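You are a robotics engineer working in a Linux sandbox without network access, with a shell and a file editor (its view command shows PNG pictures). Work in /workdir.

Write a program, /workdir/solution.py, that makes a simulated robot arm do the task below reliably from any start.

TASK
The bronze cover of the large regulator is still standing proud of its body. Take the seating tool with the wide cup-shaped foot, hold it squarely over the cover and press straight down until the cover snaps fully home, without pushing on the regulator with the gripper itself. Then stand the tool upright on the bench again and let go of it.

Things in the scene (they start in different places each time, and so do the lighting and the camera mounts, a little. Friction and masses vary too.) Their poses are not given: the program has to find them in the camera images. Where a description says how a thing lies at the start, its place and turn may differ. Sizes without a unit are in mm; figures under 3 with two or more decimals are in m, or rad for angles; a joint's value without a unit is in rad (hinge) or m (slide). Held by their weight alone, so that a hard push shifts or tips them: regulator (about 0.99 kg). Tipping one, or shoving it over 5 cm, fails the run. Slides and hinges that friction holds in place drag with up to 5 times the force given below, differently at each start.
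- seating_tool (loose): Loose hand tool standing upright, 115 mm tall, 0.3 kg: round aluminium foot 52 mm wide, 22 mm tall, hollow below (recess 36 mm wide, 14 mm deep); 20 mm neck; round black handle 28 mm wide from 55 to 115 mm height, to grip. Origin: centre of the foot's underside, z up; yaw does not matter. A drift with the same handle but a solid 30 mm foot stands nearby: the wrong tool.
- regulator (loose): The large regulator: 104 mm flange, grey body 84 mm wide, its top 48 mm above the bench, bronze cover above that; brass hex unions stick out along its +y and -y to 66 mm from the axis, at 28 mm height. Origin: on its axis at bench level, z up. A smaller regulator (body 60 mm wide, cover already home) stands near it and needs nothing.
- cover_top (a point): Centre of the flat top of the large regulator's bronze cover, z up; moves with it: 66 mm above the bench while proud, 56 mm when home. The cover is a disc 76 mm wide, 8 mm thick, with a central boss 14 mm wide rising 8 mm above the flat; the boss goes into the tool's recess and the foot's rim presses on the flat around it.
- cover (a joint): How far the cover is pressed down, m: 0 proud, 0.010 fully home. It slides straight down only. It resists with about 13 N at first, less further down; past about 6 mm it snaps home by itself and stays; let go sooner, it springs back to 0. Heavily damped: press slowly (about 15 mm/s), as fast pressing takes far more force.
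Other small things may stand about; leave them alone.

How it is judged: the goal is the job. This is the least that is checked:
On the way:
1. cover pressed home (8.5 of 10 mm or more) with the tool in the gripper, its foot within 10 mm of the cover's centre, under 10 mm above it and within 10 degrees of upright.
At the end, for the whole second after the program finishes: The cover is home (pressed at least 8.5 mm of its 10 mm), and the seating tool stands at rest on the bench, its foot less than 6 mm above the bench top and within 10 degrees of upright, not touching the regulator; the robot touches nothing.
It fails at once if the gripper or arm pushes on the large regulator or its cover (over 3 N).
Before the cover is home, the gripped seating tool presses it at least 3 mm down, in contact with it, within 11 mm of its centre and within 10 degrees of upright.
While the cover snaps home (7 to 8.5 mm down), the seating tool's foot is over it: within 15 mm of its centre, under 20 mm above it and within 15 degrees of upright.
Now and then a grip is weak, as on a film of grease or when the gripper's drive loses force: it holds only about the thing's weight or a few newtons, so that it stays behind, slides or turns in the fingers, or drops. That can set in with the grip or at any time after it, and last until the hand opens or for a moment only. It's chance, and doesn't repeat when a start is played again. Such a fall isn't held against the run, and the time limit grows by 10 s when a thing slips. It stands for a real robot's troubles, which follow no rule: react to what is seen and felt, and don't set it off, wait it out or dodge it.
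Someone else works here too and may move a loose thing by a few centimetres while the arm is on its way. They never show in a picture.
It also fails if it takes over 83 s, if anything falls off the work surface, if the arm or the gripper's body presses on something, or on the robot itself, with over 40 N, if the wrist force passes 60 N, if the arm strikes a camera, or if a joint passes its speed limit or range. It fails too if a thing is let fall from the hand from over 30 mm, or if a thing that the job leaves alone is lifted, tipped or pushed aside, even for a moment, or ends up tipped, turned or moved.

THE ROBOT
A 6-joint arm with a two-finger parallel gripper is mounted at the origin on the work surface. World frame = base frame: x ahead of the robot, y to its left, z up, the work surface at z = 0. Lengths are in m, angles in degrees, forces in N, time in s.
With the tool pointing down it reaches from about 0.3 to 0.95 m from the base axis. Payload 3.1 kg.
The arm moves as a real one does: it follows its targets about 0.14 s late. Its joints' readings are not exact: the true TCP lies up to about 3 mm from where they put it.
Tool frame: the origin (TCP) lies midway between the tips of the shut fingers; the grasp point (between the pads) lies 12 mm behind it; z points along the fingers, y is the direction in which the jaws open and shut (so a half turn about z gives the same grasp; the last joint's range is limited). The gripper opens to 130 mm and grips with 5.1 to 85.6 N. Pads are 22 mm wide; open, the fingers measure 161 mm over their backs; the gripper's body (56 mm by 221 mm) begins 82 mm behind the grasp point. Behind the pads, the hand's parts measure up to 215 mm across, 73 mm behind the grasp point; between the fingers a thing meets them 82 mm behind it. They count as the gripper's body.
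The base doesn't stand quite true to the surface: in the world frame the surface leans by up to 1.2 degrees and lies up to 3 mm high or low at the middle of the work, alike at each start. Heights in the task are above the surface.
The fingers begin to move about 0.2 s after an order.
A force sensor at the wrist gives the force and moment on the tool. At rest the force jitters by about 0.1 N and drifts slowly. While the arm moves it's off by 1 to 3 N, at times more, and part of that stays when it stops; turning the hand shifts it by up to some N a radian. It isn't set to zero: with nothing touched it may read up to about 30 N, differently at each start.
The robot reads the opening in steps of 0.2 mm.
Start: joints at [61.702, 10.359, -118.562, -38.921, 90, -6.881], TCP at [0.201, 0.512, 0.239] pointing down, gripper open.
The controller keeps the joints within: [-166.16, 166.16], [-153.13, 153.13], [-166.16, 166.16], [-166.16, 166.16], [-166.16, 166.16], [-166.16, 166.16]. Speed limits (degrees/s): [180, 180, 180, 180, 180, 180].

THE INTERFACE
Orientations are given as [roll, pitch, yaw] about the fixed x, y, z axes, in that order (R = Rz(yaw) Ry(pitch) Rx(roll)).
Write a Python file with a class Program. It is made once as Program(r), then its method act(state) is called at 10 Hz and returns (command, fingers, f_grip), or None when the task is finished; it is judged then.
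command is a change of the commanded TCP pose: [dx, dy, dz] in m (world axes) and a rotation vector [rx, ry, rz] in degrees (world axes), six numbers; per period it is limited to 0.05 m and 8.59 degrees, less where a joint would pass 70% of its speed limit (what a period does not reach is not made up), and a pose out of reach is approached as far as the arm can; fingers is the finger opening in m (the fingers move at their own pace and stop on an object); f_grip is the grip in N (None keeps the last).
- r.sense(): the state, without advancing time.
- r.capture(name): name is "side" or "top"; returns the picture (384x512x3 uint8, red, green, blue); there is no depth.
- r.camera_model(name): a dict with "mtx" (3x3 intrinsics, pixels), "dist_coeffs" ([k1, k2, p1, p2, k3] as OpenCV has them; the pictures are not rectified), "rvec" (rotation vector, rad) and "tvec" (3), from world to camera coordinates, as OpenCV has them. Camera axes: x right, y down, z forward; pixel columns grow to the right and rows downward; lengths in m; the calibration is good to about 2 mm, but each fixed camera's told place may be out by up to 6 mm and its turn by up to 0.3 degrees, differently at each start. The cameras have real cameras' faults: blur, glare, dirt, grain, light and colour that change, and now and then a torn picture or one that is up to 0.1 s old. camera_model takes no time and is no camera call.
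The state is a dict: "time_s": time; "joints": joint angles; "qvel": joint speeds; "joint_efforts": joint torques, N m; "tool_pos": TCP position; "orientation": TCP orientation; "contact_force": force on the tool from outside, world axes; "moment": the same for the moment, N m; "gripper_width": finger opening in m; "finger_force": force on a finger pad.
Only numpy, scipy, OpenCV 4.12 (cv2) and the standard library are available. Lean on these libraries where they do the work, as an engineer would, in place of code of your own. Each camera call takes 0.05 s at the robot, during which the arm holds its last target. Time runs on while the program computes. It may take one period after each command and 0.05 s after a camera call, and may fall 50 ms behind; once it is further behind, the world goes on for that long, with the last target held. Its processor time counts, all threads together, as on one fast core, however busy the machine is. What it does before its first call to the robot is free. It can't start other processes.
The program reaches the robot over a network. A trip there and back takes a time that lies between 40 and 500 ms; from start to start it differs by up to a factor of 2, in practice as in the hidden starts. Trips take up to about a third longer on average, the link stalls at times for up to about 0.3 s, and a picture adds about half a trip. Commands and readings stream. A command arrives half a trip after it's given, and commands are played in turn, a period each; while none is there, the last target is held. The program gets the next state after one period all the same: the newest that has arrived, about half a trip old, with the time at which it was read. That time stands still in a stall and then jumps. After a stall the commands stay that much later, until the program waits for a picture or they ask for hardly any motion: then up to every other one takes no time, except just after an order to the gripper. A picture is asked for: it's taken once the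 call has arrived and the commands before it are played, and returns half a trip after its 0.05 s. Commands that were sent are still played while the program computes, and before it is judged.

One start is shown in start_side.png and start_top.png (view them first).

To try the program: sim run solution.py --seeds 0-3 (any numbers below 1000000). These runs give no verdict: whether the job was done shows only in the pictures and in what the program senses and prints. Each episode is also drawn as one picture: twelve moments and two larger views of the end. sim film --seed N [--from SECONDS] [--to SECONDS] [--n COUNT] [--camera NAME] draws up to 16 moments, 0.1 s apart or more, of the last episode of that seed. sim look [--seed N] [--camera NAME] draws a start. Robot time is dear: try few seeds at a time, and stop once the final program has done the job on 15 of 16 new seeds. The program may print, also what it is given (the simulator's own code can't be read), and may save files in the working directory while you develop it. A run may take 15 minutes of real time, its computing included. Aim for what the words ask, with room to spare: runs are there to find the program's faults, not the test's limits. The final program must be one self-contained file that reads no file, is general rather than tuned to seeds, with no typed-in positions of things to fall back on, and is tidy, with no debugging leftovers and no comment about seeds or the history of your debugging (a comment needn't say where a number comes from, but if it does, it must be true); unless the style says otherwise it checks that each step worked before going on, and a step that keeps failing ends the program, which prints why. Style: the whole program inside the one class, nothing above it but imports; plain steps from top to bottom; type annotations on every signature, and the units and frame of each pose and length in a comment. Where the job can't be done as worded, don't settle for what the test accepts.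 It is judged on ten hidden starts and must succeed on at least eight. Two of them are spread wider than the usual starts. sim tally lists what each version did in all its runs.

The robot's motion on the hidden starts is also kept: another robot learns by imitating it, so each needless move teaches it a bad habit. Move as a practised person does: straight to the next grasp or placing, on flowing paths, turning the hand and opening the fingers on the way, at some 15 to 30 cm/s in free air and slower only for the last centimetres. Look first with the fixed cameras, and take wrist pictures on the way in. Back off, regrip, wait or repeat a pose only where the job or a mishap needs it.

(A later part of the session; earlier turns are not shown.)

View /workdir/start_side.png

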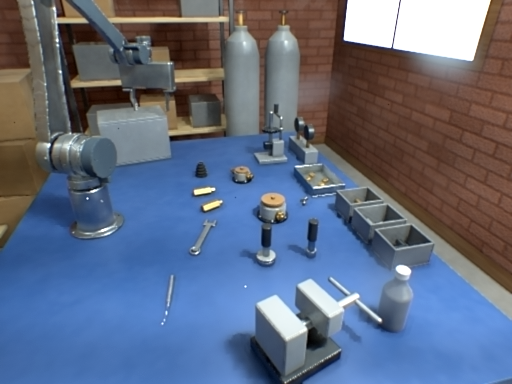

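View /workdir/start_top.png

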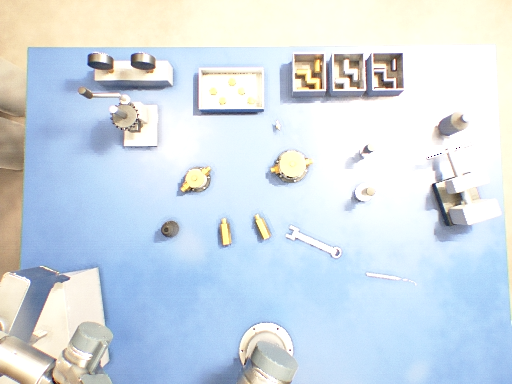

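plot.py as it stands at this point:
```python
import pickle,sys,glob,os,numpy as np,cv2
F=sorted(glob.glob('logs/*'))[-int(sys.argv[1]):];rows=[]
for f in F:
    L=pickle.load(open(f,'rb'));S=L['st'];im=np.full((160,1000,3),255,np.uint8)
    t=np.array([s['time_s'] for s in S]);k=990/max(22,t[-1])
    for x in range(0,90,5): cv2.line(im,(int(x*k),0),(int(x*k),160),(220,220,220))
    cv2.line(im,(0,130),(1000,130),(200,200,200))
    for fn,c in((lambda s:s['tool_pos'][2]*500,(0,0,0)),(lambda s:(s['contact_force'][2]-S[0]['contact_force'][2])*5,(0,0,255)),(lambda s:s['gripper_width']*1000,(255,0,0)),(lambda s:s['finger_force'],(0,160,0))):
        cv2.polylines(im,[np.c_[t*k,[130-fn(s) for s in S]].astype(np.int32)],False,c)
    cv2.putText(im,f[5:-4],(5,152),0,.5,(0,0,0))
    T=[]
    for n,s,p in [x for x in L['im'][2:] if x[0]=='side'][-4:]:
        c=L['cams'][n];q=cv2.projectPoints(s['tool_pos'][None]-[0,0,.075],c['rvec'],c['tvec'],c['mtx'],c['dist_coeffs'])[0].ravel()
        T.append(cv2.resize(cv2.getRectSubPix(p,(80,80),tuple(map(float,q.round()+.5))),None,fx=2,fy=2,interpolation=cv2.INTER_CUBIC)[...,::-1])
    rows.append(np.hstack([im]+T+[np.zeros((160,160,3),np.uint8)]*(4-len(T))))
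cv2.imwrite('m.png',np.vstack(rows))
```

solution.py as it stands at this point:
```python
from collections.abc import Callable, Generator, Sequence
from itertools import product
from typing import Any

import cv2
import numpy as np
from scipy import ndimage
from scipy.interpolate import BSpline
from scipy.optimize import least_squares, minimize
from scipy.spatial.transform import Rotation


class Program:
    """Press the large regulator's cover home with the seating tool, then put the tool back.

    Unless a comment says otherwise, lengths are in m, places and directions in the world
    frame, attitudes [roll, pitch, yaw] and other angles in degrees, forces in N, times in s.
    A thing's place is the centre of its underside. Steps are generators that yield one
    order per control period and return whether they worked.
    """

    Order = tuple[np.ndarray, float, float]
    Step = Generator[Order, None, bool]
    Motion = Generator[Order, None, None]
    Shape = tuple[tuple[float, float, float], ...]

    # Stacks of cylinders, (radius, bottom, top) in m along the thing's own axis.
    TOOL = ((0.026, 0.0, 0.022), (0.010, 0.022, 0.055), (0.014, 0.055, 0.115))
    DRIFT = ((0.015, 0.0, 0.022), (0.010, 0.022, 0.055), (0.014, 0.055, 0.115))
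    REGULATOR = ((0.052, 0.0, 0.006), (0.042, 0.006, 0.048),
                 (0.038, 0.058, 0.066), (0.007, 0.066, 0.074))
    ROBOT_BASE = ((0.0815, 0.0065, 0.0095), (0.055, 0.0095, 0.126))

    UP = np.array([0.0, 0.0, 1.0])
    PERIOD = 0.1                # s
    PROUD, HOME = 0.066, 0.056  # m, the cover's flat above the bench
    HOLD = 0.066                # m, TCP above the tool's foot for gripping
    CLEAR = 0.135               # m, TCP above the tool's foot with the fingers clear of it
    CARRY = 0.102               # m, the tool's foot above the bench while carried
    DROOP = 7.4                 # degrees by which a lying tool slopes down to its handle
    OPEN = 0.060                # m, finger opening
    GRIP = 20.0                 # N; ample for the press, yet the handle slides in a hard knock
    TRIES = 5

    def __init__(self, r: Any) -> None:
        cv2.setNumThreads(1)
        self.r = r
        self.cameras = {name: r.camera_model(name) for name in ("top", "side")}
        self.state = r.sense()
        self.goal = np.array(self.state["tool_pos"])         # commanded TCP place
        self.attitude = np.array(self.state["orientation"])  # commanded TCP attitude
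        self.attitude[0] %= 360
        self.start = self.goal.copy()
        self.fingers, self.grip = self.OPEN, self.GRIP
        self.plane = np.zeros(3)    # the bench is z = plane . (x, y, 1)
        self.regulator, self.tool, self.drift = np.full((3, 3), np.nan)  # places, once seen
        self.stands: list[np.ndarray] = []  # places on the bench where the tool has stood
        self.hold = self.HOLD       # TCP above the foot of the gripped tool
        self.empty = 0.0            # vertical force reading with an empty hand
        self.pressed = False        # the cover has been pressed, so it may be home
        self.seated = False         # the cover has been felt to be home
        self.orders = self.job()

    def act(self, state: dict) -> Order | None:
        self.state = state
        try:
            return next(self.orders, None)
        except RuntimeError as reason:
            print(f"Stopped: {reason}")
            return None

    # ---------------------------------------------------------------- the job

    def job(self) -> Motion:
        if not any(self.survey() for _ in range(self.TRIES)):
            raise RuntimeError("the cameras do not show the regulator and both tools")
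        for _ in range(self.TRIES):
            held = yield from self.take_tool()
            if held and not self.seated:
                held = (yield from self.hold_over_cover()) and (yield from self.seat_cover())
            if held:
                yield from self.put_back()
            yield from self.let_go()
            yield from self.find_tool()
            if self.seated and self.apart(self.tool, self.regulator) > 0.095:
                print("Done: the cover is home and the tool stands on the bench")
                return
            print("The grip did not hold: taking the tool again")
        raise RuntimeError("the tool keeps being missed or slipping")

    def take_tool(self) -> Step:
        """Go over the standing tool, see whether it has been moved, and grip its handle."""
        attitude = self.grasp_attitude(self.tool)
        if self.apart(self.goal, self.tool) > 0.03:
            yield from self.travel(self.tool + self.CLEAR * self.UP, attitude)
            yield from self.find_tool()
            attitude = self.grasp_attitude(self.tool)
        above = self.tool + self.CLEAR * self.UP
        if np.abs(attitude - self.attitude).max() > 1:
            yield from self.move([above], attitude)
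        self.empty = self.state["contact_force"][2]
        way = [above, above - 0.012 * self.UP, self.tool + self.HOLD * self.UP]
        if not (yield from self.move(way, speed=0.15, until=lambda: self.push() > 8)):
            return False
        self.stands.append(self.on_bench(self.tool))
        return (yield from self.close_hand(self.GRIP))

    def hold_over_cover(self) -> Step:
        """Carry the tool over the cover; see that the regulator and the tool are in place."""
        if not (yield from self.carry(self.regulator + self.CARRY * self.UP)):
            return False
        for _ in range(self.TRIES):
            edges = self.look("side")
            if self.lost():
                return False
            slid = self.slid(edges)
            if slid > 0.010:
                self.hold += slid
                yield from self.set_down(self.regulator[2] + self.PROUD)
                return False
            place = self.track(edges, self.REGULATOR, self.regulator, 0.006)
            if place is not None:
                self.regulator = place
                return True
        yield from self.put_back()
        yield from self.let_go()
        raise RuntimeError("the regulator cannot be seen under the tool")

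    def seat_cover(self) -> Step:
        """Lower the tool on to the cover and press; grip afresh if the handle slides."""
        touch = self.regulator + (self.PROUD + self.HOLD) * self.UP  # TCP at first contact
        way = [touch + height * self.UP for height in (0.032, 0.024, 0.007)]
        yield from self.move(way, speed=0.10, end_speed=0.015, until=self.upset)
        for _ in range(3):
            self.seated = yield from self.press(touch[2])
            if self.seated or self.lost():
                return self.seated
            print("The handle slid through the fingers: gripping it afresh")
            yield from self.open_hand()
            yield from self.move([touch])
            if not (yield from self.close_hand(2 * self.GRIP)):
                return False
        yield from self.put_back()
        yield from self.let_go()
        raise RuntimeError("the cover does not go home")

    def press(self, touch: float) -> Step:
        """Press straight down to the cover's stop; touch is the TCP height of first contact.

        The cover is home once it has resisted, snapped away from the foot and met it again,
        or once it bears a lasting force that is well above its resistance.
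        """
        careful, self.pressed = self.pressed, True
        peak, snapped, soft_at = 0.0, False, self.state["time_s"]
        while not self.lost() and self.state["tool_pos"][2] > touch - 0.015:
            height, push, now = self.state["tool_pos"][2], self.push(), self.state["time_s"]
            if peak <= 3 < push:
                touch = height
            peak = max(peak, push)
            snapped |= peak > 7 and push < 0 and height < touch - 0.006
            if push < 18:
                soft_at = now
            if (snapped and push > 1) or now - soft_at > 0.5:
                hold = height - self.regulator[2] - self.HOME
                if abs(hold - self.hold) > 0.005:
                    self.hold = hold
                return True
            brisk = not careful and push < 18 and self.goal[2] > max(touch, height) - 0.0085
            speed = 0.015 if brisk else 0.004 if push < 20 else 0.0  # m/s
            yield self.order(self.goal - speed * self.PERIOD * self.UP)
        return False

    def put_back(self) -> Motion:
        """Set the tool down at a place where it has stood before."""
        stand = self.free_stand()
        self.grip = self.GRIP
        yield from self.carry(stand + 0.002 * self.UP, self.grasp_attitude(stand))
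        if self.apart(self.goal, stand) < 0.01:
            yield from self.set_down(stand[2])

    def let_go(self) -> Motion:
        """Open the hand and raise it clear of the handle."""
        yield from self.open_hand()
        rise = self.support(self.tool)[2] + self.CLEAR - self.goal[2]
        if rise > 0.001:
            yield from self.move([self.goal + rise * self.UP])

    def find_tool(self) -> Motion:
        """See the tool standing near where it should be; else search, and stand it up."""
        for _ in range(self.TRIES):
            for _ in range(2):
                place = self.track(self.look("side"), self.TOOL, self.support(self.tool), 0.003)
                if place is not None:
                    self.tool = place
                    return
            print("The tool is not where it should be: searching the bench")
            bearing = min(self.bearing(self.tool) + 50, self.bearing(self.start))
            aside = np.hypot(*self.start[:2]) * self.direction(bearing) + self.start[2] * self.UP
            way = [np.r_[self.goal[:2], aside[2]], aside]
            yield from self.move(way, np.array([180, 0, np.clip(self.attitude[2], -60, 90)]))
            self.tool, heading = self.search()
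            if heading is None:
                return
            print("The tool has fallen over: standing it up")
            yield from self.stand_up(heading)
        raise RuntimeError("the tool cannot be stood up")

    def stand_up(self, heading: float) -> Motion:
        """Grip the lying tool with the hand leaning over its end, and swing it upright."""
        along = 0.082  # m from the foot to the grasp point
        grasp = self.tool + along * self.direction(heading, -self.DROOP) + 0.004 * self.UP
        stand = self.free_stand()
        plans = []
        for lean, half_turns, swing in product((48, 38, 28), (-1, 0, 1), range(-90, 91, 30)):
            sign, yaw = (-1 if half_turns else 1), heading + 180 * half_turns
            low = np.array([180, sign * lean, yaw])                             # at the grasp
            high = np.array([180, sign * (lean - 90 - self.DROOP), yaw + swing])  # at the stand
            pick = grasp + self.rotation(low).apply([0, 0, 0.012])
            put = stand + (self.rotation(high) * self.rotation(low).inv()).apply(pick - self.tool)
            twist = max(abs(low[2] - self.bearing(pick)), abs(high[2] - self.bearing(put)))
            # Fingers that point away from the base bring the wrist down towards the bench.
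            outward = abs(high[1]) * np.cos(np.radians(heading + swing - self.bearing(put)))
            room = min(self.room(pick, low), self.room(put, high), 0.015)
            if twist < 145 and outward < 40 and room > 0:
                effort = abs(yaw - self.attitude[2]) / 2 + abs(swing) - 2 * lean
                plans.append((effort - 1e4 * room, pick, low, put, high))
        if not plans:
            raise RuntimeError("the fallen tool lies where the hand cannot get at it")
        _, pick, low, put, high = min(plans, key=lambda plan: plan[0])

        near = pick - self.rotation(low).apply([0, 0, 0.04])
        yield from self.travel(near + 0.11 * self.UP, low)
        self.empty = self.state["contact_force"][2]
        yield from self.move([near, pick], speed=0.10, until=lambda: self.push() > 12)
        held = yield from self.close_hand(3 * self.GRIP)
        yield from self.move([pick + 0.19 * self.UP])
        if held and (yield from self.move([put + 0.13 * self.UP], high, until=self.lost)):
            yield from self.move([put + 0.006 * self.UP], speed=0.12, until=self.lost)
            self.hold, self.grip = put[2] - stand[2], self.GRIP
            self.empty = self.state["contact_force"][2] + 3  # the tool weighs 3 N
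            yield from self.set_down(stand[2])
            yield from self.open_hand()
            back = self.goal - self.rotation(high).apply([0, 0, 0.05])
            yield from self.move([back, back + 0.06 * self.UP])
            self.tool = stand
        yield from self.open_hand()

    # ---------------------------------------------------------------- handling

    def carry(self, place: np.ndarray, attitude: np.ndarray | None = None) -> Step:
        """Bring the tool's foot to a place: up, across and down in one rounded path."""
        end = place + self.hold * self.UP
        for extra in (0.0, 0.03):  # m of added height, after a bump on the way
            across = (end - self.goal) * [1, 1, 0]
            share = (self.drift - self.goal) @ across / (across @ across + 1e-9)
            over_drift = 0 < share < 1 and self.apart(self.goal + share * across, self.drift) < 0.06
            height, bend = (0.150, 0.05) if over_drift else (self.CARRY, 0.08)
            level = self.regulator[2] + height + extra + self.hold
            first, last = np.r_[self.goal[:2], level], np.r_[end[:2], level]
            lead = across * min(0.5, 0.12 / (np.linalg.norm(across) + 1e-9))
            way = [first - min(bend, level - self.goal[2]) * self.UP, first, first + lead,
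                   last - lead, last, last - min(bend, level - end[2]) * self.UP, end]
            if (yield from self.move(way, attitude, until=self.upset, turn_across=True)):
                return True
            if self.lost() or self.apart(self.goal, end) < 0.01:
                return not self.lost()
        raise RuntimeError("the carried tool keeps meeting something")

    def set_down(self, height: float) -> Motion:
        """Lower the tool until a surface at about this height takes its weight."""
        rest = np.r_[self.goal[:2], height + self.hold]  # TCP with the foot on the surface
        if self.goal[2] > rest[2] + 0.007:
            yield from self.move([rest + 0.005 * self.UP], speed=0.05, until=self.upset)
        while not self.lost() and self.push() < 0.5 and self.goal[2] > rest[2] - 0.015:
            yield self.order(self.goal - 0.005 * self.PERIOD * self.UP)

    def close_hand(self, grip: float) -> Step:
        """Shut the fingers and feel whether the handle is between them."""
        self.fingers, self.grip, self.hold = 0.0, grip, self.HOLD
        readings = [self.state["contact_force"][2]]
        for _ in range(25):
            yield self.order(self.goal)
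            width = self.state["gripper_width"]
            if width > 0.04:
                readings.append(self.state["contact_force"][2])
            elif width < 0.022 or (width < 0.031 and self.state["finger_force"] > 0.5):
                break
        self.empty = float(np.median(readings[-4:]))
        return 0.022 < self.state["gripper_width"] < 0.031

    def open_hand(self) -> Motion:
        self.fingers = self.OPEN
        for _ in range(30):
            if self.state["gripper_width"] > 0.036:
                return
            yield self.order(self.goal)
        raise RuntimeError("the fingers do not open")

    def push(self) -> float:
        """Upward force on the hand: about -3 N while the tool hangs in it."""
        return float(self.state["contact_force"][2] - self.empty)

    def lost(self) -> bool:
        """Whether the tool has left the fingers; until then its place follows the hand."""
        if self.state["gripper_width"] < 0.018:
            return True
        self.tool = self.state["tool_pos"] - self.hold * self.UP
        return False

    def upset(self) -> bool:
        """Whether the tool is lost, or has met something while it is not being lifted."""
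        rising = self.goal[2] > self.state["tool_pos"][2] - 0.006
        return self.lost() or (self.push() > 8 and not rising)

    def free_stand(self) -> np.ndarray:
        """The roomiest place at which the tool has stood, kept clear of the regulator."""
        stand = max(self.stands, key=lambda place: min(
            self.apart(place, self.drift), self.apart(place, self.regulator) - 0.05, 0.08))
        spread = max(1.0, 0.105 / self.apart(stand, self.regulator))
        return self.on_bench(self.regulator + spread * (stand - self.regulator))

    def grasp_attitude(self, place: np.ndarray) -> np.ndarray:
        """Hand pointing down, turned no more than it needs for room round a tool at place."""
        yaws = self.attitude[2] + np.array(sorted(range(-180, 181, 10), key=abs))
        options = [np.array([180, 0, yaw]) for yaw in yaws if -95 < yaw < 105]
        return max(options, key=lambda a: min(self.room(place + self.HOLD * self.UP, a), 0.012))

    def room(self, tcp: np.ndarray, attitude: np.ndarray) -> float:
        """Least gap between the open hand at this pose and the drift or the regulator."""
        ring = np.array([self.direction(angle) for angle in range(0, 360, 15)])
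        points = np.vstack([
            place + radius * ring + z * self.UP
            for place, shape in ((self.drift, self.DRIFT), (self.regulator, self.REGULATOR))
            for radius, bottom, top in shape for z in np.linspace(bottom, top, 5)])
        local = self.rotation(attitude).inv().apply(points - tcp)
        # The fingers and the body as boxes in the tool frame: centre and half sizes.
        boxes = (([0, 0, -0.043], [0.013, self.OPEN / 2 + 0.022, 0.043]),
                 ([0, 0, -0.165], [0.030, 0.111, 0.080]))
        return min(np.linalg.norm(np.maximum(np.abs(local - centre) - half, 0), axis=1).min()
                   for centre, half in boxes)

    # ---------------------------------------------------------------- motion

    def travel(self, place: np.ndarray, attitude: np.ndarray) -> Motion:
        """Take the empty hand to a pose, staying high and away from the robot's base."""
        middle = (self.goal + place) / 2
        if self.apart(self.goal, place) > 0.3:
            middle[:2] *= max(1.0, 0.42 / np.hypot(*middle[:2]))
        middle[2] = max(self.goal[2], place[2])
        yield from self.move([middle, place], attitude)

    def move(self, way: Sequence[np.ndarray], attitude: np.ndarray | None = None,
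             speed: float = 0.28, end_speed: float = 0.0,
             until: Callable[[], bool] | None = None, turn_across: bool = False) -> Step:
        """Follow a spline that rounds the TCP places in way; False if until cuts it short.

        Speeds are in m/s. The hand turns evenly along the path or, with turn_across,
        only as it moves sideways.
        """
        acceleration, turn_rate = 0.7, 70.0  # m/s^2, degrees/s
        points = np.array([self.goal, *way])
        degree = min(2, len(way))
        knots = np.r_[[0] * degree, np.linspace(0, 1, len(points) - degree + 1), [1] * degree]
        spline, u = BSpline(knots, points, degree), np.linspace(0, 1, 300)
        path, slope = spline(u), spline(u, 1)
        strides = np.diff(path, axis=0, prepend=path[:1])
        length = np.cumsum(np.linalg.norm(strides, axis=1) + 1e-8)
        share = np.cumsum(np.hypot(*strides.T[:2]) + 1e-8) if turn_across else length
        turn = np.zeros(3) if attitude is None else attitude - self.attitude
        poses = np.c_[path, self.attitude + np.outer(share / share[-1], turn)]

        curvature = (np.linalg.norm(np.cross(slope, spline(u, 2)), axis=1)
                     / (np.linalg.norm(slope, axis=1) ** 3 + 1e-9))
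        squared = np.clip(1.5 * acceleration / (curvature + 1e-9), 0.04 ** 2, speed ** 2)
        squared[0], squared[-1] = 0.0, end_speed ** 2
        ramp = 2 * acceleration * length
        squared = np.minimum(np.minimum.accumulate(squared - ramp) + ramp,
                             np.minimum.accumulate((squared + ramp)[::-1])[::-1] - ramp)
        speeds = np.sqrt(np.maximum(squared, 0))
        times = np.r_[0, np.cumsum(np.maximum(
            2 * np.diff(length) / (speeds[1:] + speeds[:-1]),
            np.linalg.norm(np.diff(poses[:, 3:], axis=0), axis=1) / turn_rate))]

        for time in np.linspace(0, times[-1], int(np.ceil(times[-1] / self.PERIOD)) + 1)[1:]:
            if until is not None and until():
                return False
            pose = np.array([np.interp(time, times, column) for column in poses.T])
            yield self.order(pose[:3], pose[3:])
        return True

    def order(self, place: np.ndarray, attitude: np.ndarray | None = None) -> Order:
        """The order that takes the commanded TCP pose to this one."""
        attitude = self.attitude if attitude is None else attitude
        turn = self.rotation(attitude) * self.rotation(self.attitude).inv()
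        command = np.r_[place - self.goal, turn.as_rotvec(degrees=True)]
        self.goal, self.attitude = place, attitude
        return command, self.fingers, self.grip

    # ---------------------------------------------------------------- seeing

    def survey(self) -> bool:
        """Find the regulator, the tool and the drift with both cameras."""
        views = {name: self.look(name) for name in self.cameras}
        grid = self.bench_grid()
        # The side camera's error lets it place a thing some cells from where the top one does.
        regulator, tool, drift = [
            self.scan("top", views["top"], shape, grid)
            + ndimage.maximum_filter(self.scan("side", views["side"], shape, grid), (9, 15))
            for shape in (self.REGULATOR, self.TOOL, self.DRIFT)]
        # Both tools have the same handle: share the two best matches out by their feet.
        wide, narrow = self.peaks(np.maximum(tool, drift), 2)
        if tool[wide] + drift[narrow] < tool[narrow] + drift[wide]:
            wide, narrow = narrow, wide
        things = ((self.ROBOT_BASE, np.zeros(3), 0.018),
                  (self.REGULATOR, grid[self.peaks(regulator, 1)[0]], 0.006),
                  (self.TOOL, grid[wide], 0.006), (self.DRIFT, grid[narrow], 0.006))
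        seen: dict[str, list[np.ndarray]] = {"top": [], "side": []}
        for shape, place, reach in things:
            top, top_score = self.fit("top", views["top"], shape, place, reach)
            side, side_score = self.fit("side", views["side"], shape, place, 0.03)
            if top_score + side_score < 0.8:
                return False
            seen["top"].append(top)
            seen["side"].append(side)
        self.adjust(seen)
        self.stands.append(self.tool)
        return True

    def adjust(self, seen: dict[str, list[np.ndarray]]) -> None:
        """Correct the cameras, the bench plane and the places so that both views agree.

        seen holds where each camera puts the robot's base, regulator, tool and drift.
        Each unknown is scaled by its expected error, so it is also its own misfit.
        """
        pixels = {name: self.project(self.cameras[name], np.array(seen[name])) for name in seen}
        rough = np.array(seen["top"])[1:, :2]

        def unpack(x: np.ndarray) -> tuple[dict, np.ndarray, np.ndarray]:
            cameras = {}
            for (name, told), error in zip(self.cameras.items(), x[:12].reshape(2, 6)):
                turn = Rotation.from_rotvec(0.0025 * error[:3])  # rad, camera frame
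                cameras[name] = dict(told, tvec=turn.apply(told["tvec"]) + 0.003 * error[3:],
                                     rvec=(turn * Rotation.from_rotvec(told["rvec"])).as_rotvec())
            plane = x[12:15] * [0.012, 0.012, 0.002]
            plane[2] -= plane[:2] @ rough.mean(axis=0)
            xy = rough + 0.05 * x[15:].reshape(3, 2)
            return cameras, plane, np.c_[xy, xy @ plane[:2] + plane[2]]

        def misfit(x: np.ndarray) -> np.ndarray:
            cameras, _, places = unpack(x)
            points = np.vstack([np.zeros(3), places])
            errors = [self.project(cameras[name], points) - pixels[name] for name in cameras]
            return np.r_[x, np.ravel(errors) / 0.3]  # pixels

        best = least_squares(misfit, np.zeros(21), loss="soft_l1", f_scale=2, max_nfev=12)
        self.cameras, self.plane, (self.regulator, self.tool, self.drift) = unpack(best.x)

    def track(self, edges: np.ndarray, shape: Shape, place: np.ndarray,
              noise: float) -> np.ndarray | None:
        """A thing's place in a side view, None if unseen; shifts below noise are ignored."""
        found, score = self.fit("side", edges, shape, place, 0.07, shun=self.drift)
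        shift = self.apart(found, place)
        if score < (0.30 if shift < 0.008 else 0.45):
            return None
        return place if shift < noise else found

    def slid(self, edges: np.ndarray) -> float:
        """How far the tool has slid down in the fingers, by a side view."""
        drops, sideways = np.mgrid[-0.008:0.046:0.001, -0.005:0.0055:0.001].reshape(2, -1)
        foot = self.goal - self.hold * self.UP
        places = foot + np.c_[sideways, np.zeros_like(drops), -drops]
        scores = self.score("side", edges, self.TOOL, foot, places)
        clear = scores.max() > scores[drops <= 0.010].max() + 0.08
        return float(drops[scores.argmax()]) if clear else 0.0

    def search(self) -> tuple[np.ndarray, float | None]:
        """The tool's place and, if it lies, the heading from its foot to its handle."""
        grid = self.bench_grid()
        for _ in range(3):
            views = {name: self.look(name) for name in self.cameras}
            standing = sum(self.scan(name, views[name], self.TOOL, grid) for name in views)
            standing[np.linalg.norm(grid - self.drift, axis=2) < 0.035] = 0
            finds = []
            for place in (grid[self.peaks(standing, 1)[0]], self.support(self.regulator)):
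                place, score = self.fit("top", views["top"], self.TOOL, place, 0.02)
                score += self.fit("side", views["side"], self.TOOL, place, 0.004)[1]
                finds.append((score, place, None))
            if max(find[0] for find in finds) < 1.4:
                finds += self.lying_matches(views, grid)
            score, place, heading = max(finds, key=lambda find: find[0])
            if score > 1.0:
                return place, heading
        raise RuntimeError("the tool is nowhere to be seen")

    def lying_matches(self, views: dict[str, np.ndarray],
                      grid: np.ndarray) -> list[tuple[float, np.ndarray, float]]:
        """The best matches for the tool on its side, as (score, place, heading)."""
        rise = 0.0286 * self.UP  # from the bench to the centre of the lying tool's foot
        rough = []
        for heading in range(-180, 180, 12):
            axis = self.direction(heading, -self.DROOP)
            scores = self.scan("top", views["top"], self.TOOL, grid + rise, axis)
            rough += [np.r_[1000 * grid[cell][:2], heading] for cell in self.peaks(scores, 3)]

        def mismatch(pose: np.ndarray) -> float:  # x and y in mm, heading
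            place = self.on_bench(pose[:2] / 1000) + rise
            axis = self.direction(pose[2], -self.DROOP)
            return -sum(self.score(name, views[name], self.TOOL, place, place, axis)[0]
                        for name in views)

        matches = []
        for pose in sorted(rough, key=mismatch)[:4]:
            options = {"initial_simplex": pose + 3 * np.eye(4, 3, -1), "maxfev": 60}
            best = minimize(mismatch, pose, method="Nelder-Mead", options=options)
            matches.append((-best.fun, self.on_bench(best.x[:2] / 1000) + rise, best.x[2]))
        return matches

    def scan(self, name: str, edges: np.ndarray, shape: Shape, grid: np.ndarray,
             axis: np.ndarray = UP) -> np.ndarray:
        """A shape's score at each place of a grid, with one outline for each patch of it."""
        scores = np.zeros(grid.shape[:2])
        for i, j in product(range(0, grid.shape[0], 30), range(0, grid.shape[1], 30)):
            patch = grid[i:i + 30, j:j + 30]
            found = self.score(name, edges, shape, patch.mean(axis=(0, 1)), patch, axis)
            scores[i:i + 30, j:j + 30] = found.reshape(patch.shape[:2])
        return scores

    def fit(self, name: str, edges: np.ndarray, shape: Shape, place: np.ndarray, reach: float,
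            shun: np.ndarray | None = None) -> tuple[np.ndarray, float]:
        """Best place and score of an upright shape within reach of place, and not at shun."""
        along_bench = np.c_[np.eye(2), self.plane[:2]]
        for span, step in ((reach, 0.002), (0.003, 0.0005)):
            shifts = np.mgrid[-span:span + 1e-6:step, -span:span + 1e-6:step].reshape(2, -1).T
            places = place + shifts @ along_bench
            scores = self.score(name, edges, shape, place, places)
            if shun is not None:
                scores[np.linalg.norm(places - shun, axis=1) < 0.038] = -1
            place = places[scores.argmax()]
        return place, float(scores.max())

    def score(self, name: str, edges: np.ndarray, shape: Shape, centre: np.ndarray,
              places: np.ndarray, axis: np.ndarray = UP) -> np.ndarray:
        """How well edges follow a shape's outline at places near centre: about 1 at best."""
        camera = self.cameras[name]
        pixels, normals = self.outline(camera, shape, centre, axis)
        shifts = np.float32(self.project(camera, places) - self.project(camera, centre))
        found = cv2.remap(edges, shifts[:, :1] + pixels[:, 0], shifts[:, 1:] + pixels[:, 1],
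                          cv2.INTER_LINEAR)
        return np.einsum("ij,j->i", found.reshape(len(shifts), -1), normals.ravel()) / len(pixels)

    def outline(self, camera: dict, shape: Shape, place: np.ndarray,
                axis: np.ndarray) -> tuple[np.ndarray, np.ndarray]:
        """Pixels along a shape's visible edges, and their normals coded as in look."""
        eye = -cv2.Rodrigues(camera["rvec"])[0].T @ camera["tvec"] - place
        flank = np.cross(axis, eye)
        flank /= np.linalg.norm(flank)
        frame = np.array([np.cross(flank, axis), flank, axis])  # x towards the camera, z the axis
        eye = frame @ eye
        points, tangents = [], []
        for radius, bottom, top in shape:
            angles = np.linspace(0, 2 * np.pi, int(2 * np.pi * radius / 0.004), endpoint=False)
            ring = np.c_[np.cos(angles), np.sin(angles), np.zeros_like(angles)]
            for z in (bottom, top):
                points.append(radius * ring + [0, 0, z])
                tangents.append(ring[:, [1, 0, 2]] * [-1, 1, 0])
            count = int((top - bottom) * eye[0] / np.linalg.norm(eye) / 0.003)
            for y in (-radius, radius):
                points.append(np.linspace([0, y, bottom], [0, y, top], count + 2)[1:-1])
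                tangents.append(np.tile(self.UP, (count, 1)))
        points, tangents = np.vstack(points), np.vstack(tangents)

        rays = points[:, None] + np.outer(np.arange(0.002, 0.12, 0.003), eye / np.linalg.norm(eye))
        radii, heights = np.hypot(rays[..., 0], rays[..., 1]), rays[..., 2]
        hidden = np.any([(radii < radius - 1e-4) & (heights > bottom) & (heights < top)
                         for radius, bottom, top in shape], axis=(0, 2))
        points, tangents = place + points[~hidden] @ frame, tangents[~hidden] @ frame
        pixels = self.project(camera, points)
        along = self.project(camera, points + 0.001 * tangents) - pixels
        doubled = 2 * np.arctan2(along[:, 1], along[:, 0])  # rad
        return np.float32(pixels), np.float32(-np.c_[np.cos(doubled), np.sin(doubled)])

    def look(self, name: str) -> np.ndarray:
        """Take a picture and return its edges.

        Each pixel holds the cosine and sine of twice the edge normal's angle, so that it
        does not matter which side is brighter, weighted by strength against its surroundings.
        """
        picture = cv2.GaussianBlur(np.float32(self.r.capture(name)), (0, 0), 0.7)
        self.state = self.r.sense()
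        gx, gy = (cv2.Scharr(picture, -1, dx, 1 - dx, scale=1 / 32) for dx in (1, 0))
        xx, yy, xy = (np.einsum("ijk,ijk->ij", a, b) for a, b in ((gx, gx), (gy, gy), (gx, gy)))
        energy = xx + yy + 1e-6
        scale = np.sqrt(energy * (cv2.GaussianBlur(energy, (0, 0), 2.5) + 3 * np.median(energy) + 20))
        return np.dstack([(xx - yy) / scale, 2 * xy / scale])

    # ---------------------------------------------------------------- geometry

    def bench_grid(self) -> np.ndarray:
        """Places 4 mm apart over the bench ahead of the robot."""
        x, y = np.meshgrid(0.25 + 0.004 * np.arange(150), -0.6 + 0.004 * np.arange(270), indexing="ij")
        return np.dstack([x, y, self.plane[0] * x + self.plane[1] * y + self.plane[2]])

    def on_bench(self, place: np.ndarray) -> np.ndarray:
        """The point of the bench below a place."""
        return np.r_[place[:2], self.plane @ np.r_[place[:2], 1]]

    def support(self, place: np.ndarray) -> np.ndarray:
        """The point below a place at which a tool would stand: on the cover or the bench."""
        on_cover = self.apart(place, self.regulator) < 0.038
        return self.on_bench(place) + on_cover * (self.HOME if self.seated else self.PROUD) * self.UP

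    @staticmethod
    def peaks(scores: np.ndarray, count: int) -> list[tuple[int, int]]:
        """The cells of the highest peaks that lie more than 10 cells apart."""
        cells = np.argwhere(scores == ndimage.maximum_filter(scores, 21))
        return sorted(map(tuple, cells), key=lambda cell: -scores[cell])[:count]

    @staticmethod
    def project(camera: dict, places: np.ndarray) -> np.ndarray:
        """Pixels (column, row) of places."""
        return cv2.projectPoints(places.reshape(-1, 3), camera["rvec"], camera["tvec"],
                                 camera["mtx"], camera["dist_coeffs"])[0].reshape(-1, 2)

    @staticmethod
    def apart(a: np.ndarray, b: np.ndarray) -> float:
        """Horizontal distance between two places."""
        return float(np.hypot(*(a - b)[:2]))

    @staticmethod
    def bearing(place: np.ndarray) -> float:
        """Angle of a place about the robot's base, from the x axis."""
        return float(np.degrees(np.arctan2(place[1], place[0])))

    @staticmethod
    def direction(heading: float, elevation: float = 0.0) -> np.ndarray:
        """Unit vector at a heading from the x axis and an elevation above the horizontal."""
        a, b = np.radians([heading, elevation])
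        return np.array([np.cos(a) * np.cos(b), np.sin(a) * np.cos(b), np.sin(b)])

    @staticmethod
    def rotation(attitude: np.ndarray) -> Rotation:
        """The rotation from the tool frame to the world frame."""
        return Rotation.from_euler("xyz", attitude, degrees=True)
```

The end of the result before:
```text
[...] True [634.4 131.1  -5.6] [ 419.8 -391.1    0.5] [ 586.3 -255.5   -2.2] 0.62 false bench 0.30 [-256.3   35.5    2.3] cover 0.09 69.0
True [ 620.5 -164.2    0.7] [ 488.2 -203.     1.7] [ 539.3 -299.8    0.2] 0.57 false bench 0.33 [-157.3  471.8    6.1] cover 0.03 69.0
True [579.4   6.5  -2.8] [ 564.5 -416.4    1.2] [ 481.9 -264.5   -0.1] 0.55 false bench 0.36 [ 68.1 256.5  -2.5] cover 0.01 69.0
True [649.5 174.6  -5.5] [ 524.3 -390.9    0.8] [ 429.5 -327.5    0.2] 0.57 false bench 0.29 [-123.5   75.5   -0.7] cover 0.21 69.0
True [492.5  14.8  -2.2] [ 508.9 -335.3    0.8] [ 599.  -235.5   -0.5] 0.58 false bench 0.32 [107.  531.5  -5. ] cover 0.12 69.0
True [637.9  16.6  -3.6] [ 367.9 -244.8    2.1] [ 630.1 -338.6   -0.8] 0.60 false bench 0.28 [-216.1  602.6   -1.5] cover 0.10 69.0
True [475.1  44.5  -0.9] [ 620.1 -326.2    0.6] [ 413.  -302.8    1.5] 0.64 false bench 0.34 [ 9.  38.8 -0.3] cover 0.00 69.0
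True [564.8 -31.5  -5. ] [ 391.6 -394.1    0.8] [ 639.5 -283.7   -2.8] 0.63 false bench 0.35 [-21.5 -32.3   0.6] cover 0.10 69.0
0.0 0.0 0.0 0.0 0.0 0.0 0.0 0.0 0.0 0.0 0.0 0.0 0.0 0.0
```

```bash
cd /workdir; sed -i 's/0.008 else 0.45/0.008 else 0.50/' solution.py; cat > meas.txt <<'E'
    def press(s,t):
        ok=yield from super().press(t)
        e=s.look('side');p,sc=s.fit('side',e,s.TOOL,s.regulator+.056*s.UP,.02)
        q,sq=s.fit('side',e,s.REGULATOR[:2]+((.038,.048,.056),),s.regulator,.02)
        print('PRESS',ok,'tool-reg mm',((p-q)[:2]*1e3).round(1),'tool-est',((p-s.regulator)[:2]*1e3).round(1),round(sc,2),round(sq,2),'hold',round(s.hold,4))
        return ok
E
cat solution.py wrap.txt meas.txt > dev.py; sim run dev.py --seeds 14-21 | grep -v drawn; python3 plot.py 8
```

View /workdir/m.png

```text
seed 14: ran (15.01 s, 0.63 s of it while the program computed)
  peaks (forces smoothed over 0.04 s; joint_speed as a share of its limit): {'wrist_N': 15.28, 'joint_speed': 0.32}
  printed:
    LOG /workdir/logs/88726419.pkl
    PRESS True tool-reg mm [5.5 5.5] tool-est [5. 2.] 0.73 0.65 hold 0.066
    Done: the cover is home and the tool stands on the bench
seed 15: ran (21.37 s, 0.63 s of it while the program computed)
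  peaks (forces smoothed over 0.04 s; joint_speed as a share of its limit): {'wrist_N': 12.51, 'joint_speed': 0.23}
  printed:
    LOG /workdir/logs/88726487.pkl
    PRESS True tool-reg mm [4.  0.5] tool-est [4.5 3.5] 0.44 0.6 hold 0.066
    Done: the cover is home and the tool stands on the bench
seed 16: ran (18.62 s, 0.68 s of it while the program computed)
  peaks (forces smoothed over 0.04 s; joint_speed as a share of its limit): {'wrist_N': 11.45, 'joint_speed': 0.39}; upsets: ['seating_tool was moved 20 mm at 4.2 s']
  printed:
    LOG /workdir/logs/88726573.pkl
    PRESS True tool-reg mm [ 1. -1.] tool-est [1.5 2.5] 0.42 0.84 hold 0.066
    Done: the cover is home and the tool stands on the bench
seed 17: ran (20.51 s, 0.68 s of it while the program computed)
  peaks (forces smoothed over 0.04 s; joint_speed as a share of its limit): {'wrist_N': 13.53, 'joint_speed': 0.24}
  printed:
    LOG /workdir/logs/88726417.pkl
    PRESS True tool-reg mm [ 6.  11.5] tool-est [3.  5.5] 0.52 0.58 hold 0.066
    Done: the cover is home and the tool stands on the bench
seed 18: ran (16.01 s, 0.61 s of it while the program computed)
  peaks (forces smoothed over 0.04 s; joint_speed as a share of its limit): {'wrist_N': 13.2, 'joint_speed': 0.2}; upsets: ['seating_tool was moved 35 mm at 4.2 s']
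  printed:
    LOG /workdir/logs/88748525.pkl
    PRESS True tool-reg mm [4.  6.5] tool-est [2.  4.5] 0.38 0.59 hold 0.066
    Done: the cover is home and the tool stands on the bench
seed 19: ran (18.68 s, 0.59 s of it while the program computed)
  peaks (forces smoothed over 0.04 s; joint_speed as a share of its limit): {'wrist_N': 11.12, 'joint_speed': 0.21}
  printed:
    LOG /workdir/logs/88754236.pkl
    PRESS True tool-reg mm [3. 1.] tool-est [3.5 1.5] 0.65 0.79 hold 0.066
    Done: the cover is home and the tool stands on the bench
seed 20: ran (16.17 s, 0.62 s of it while the program computed)
  peaks (forces smoothed over 0.04 s; joint_speed as a share of its limit): {'wrist_N': 12.48, 'joint_speed': 0.27}; upsets: ['seating_tool was moved 26 mm at 3.8 s']
  printed:
    LOG /workdir/logs/88754433.pkl
    PRESS True tool-reg mm [6.  4.5] tool-est [3.5 0. ] 0.59 0.53 hold 0.066
    Done: the cover is home and the tool stands on the bench
seed 21: ran (19.25 s, 0.7 s of it while the program computed)
  peaks (forces smoothed over 0.04 s; joint_speed as a share of its limit): {'wrist_N': 10.18, 'joint_speed': 0.24}
  printed:
    LOG /workdir/logs/88756945.pkl
    PRESS True tool-reg mm [ 2.  -7.5] tool-est [  0.5 -11. ] 0.3 0.51 hold 0.066
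    Done: the cover is home and the tool stands on the bench
8 run
```

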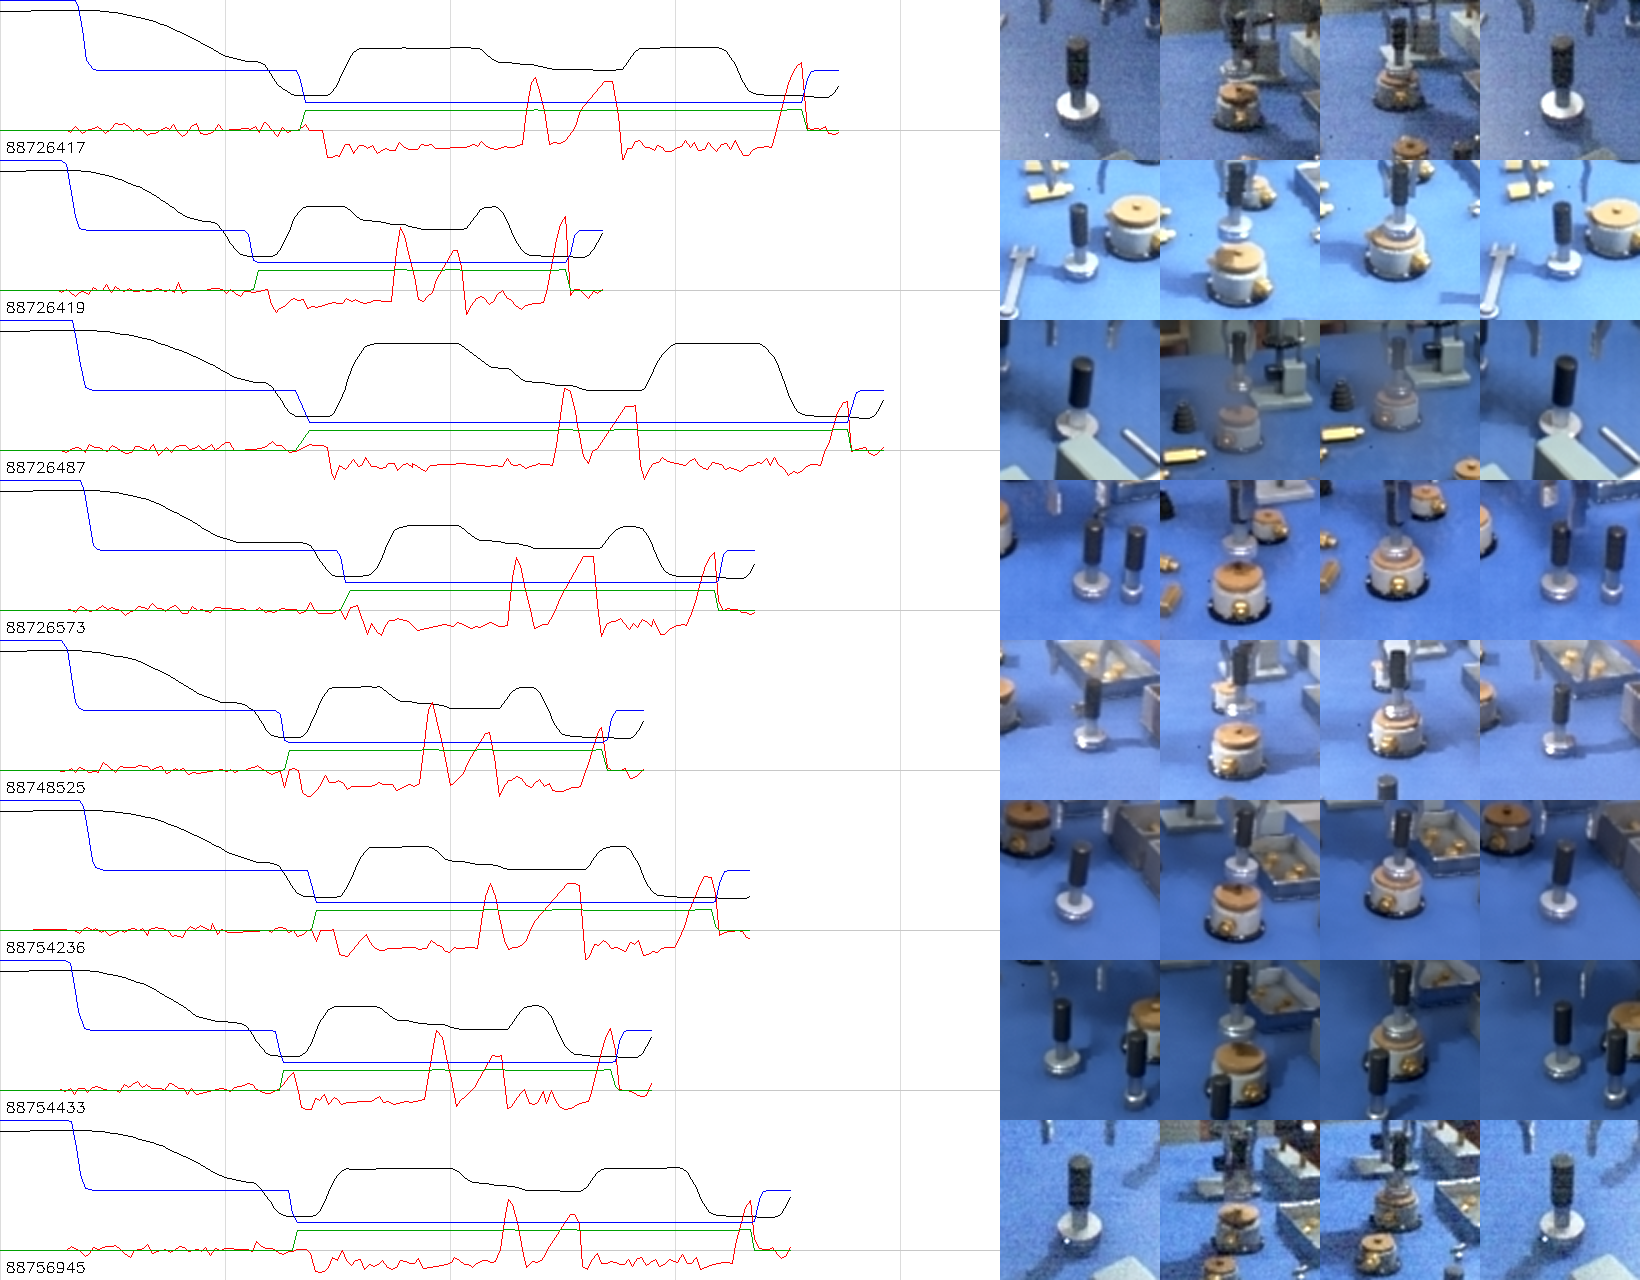

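```bash
cd /workdir; python3 - <<'E'
s=open('solution.py').read()
s=s.replace('''    TRIES = 5
''','''    SAG = 0.003                 # m by which the arm gives away from its base as it presses down
    TRIES = 5
''')
s=s.replace('''  # TCP at first contact
''','''  # TCP at first contact
        touch -= self.SAG * self.direction(self.bearing(touch))
''')
s=s.replace('''        way = [above, above - 0.012 * self.UP, self.tool + self.HOLD * self.UP]
''','''        way = [above, above - 0.012 * self.UP, above - (self.CLEAR - self.HOLD) * self.UP]
''')
s=s.replace('''        above = self.tool + self.CLEAR * self.UP
''','''        above = self.tool + self.CLEAR * self.UP
        above -= self.SAG / 2 * self.direction(self.bearing(above))  # it gives less unloaded
''')
open('solution.py','w').write(s)
E
cat > meas.txt <<'E'
    def put_back(s):
        yield from s.let_go()
        yield from s.move([np.r_[s.goal[:2],.26],np.array([.35,-.35,.26]) if s.goal[1]>.05 else np.array([.25,.45,.26])])
        e=s.look('top');p,sc=s.fit('top',e,s.TOOL,s.regulator+.056*s.UP,.016)
        q,sq=s.fit('top',e,s.REGULATOR[:2]+((.038,.048,.056),),s.regulator,.006)
        print('TOP tool-reg mm',((p-q)[:2]*1e3).round(1),'tool-est',((p-s.regulator)[:2]*1e3).round(1),round(sc,2),round(sq,2))
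        print('SIDE on cover',s.fit('side',s.look('side'),s.TOOL,p,.07),p)
        raise RuntimeError('measured')
E
cat solution.py wrap.txt meas.txt > dev.py; sim run dev.py --seeds 16-21 | grep -v drawn
```

```text
seed 16: ran (17.57 s, 0.58 s of it while the program computed)
  peaks (forces smoothed over 0.04 s; joint_speed as a share of its limit): {'wrist_N': 11.22, 'joint_speed': 0.26}; upsets: ['seating_tool was moved 20 mm at 4.1 s']
  printed:
    LOG /workdir/logs/13893823.pkl
    TOP tool-reg mm [2.5 0.5] tool-est [2.5 1.5] 1.33 0.57
    SIDE on cover (array([ 0.4788, -0.0607,  0.0556]), 0.5923493504524231) [ 0.4793 -0.0607  0.0556]
    Stopped: measured
seed 17: ran (18.9 s, 0.69 s of it while the program computed)
  peaks (forces smoothed over 0.04 s; joint_speed as a share of its limit): {'wrist_N': 10.26, 'joint_speed': 0.24}
  printed:
    LOG /workdir/logs/13893667.pkl
    TOP tool-reg mm [1.5 2. ] tool-est [1.  0.5] 1.03 0.62
    SIDE on cover (array([0.6002, 0.1842, 0.0516]), 0.370022177696228) [0.6007 0.1812 0.0516]
    Stopped: measured
seed 18: ran (16.19 s, 0.62 s of it while the program computed)
  peaks (forces smoothed over 0.04 s; joint_speed as a share of its limit): {'wrist_N': 13.21, 'joint_speed': 0.2}; upsets: ['seating_tool was moved 35 mm at 4.2 s']
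  printed:
    LOG /workdir/logs/13893664.pkl
    TOP tool-reg mm [0.5 2. ] tool-est [0.5 1.5] 1.06 0.7
    SIDE on cover (array([ 0.539 , -0.0052,  0.0534]), 0.37709447741508484) [ 0.538  -0.0082  0.0535]
    Stopped: measured
seed 19: ran (18.52 s, 0.66 s of it while the program computed)
  peaks (forces smoothed over 0.04 s; joint_speed as a share of its limit): {'wrist_N': 9.97, 'joint_speed': 0.21}
  printed:
    LOG /workdir/logs/13893651.pkl
    TOP tool-reg mm [ 2.5 -1.5] tool-est [1. 0.] 1.26 0.64
    SIDE on cover (array([ 0.6375, -0.0653,  0.0539]), 0.7259582877159119) [ 0.6375 -0.0673  0.0539]
    Stopped: measured
seed 20: ran (16.87 s, 0.58 s of it while the program computed)
  peaks (forces smoothed over 0.04 s; joint_speed as a share of its limit): {'wrist_N': 11.84, 'joint_speed': 0.27}; upsets: ['seating_tool was moved 26 mm at 3.8 s']
  printed:
    LOG /workdir/logs/13916845.pkl
    TOP tool-reg mm [ 1. -4.] tool-est [ 1.  -3.5] 1.01 0.62
    SIDE on cover (array([ 0.6217, -0.1646,  0.0555]), 0.6937239170074463) [ 0.6212 -0.1686  0.0555]
    Stopped: measured
seed 21: ran (17.83 s, 0.59 s of it while the program computed)
  peaks (forces smoothed over 0.04 s; joint_speed as a share of its limit): {'wrist_N': 10.07, 'joint_speed': 0.24}
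  printed:
    LOG /workdir/logs/13919798.pkl
    TOP tool-reg mm [3.5 4. ] tool-est [3. 3.] 1.04 0.49
    SIDE on cover (array([0.6386, 0.1423, 0.0505]), 0.3026539087295532) [0.6376 0.1343 0.0506]
    Stopped: measured
6 run
```

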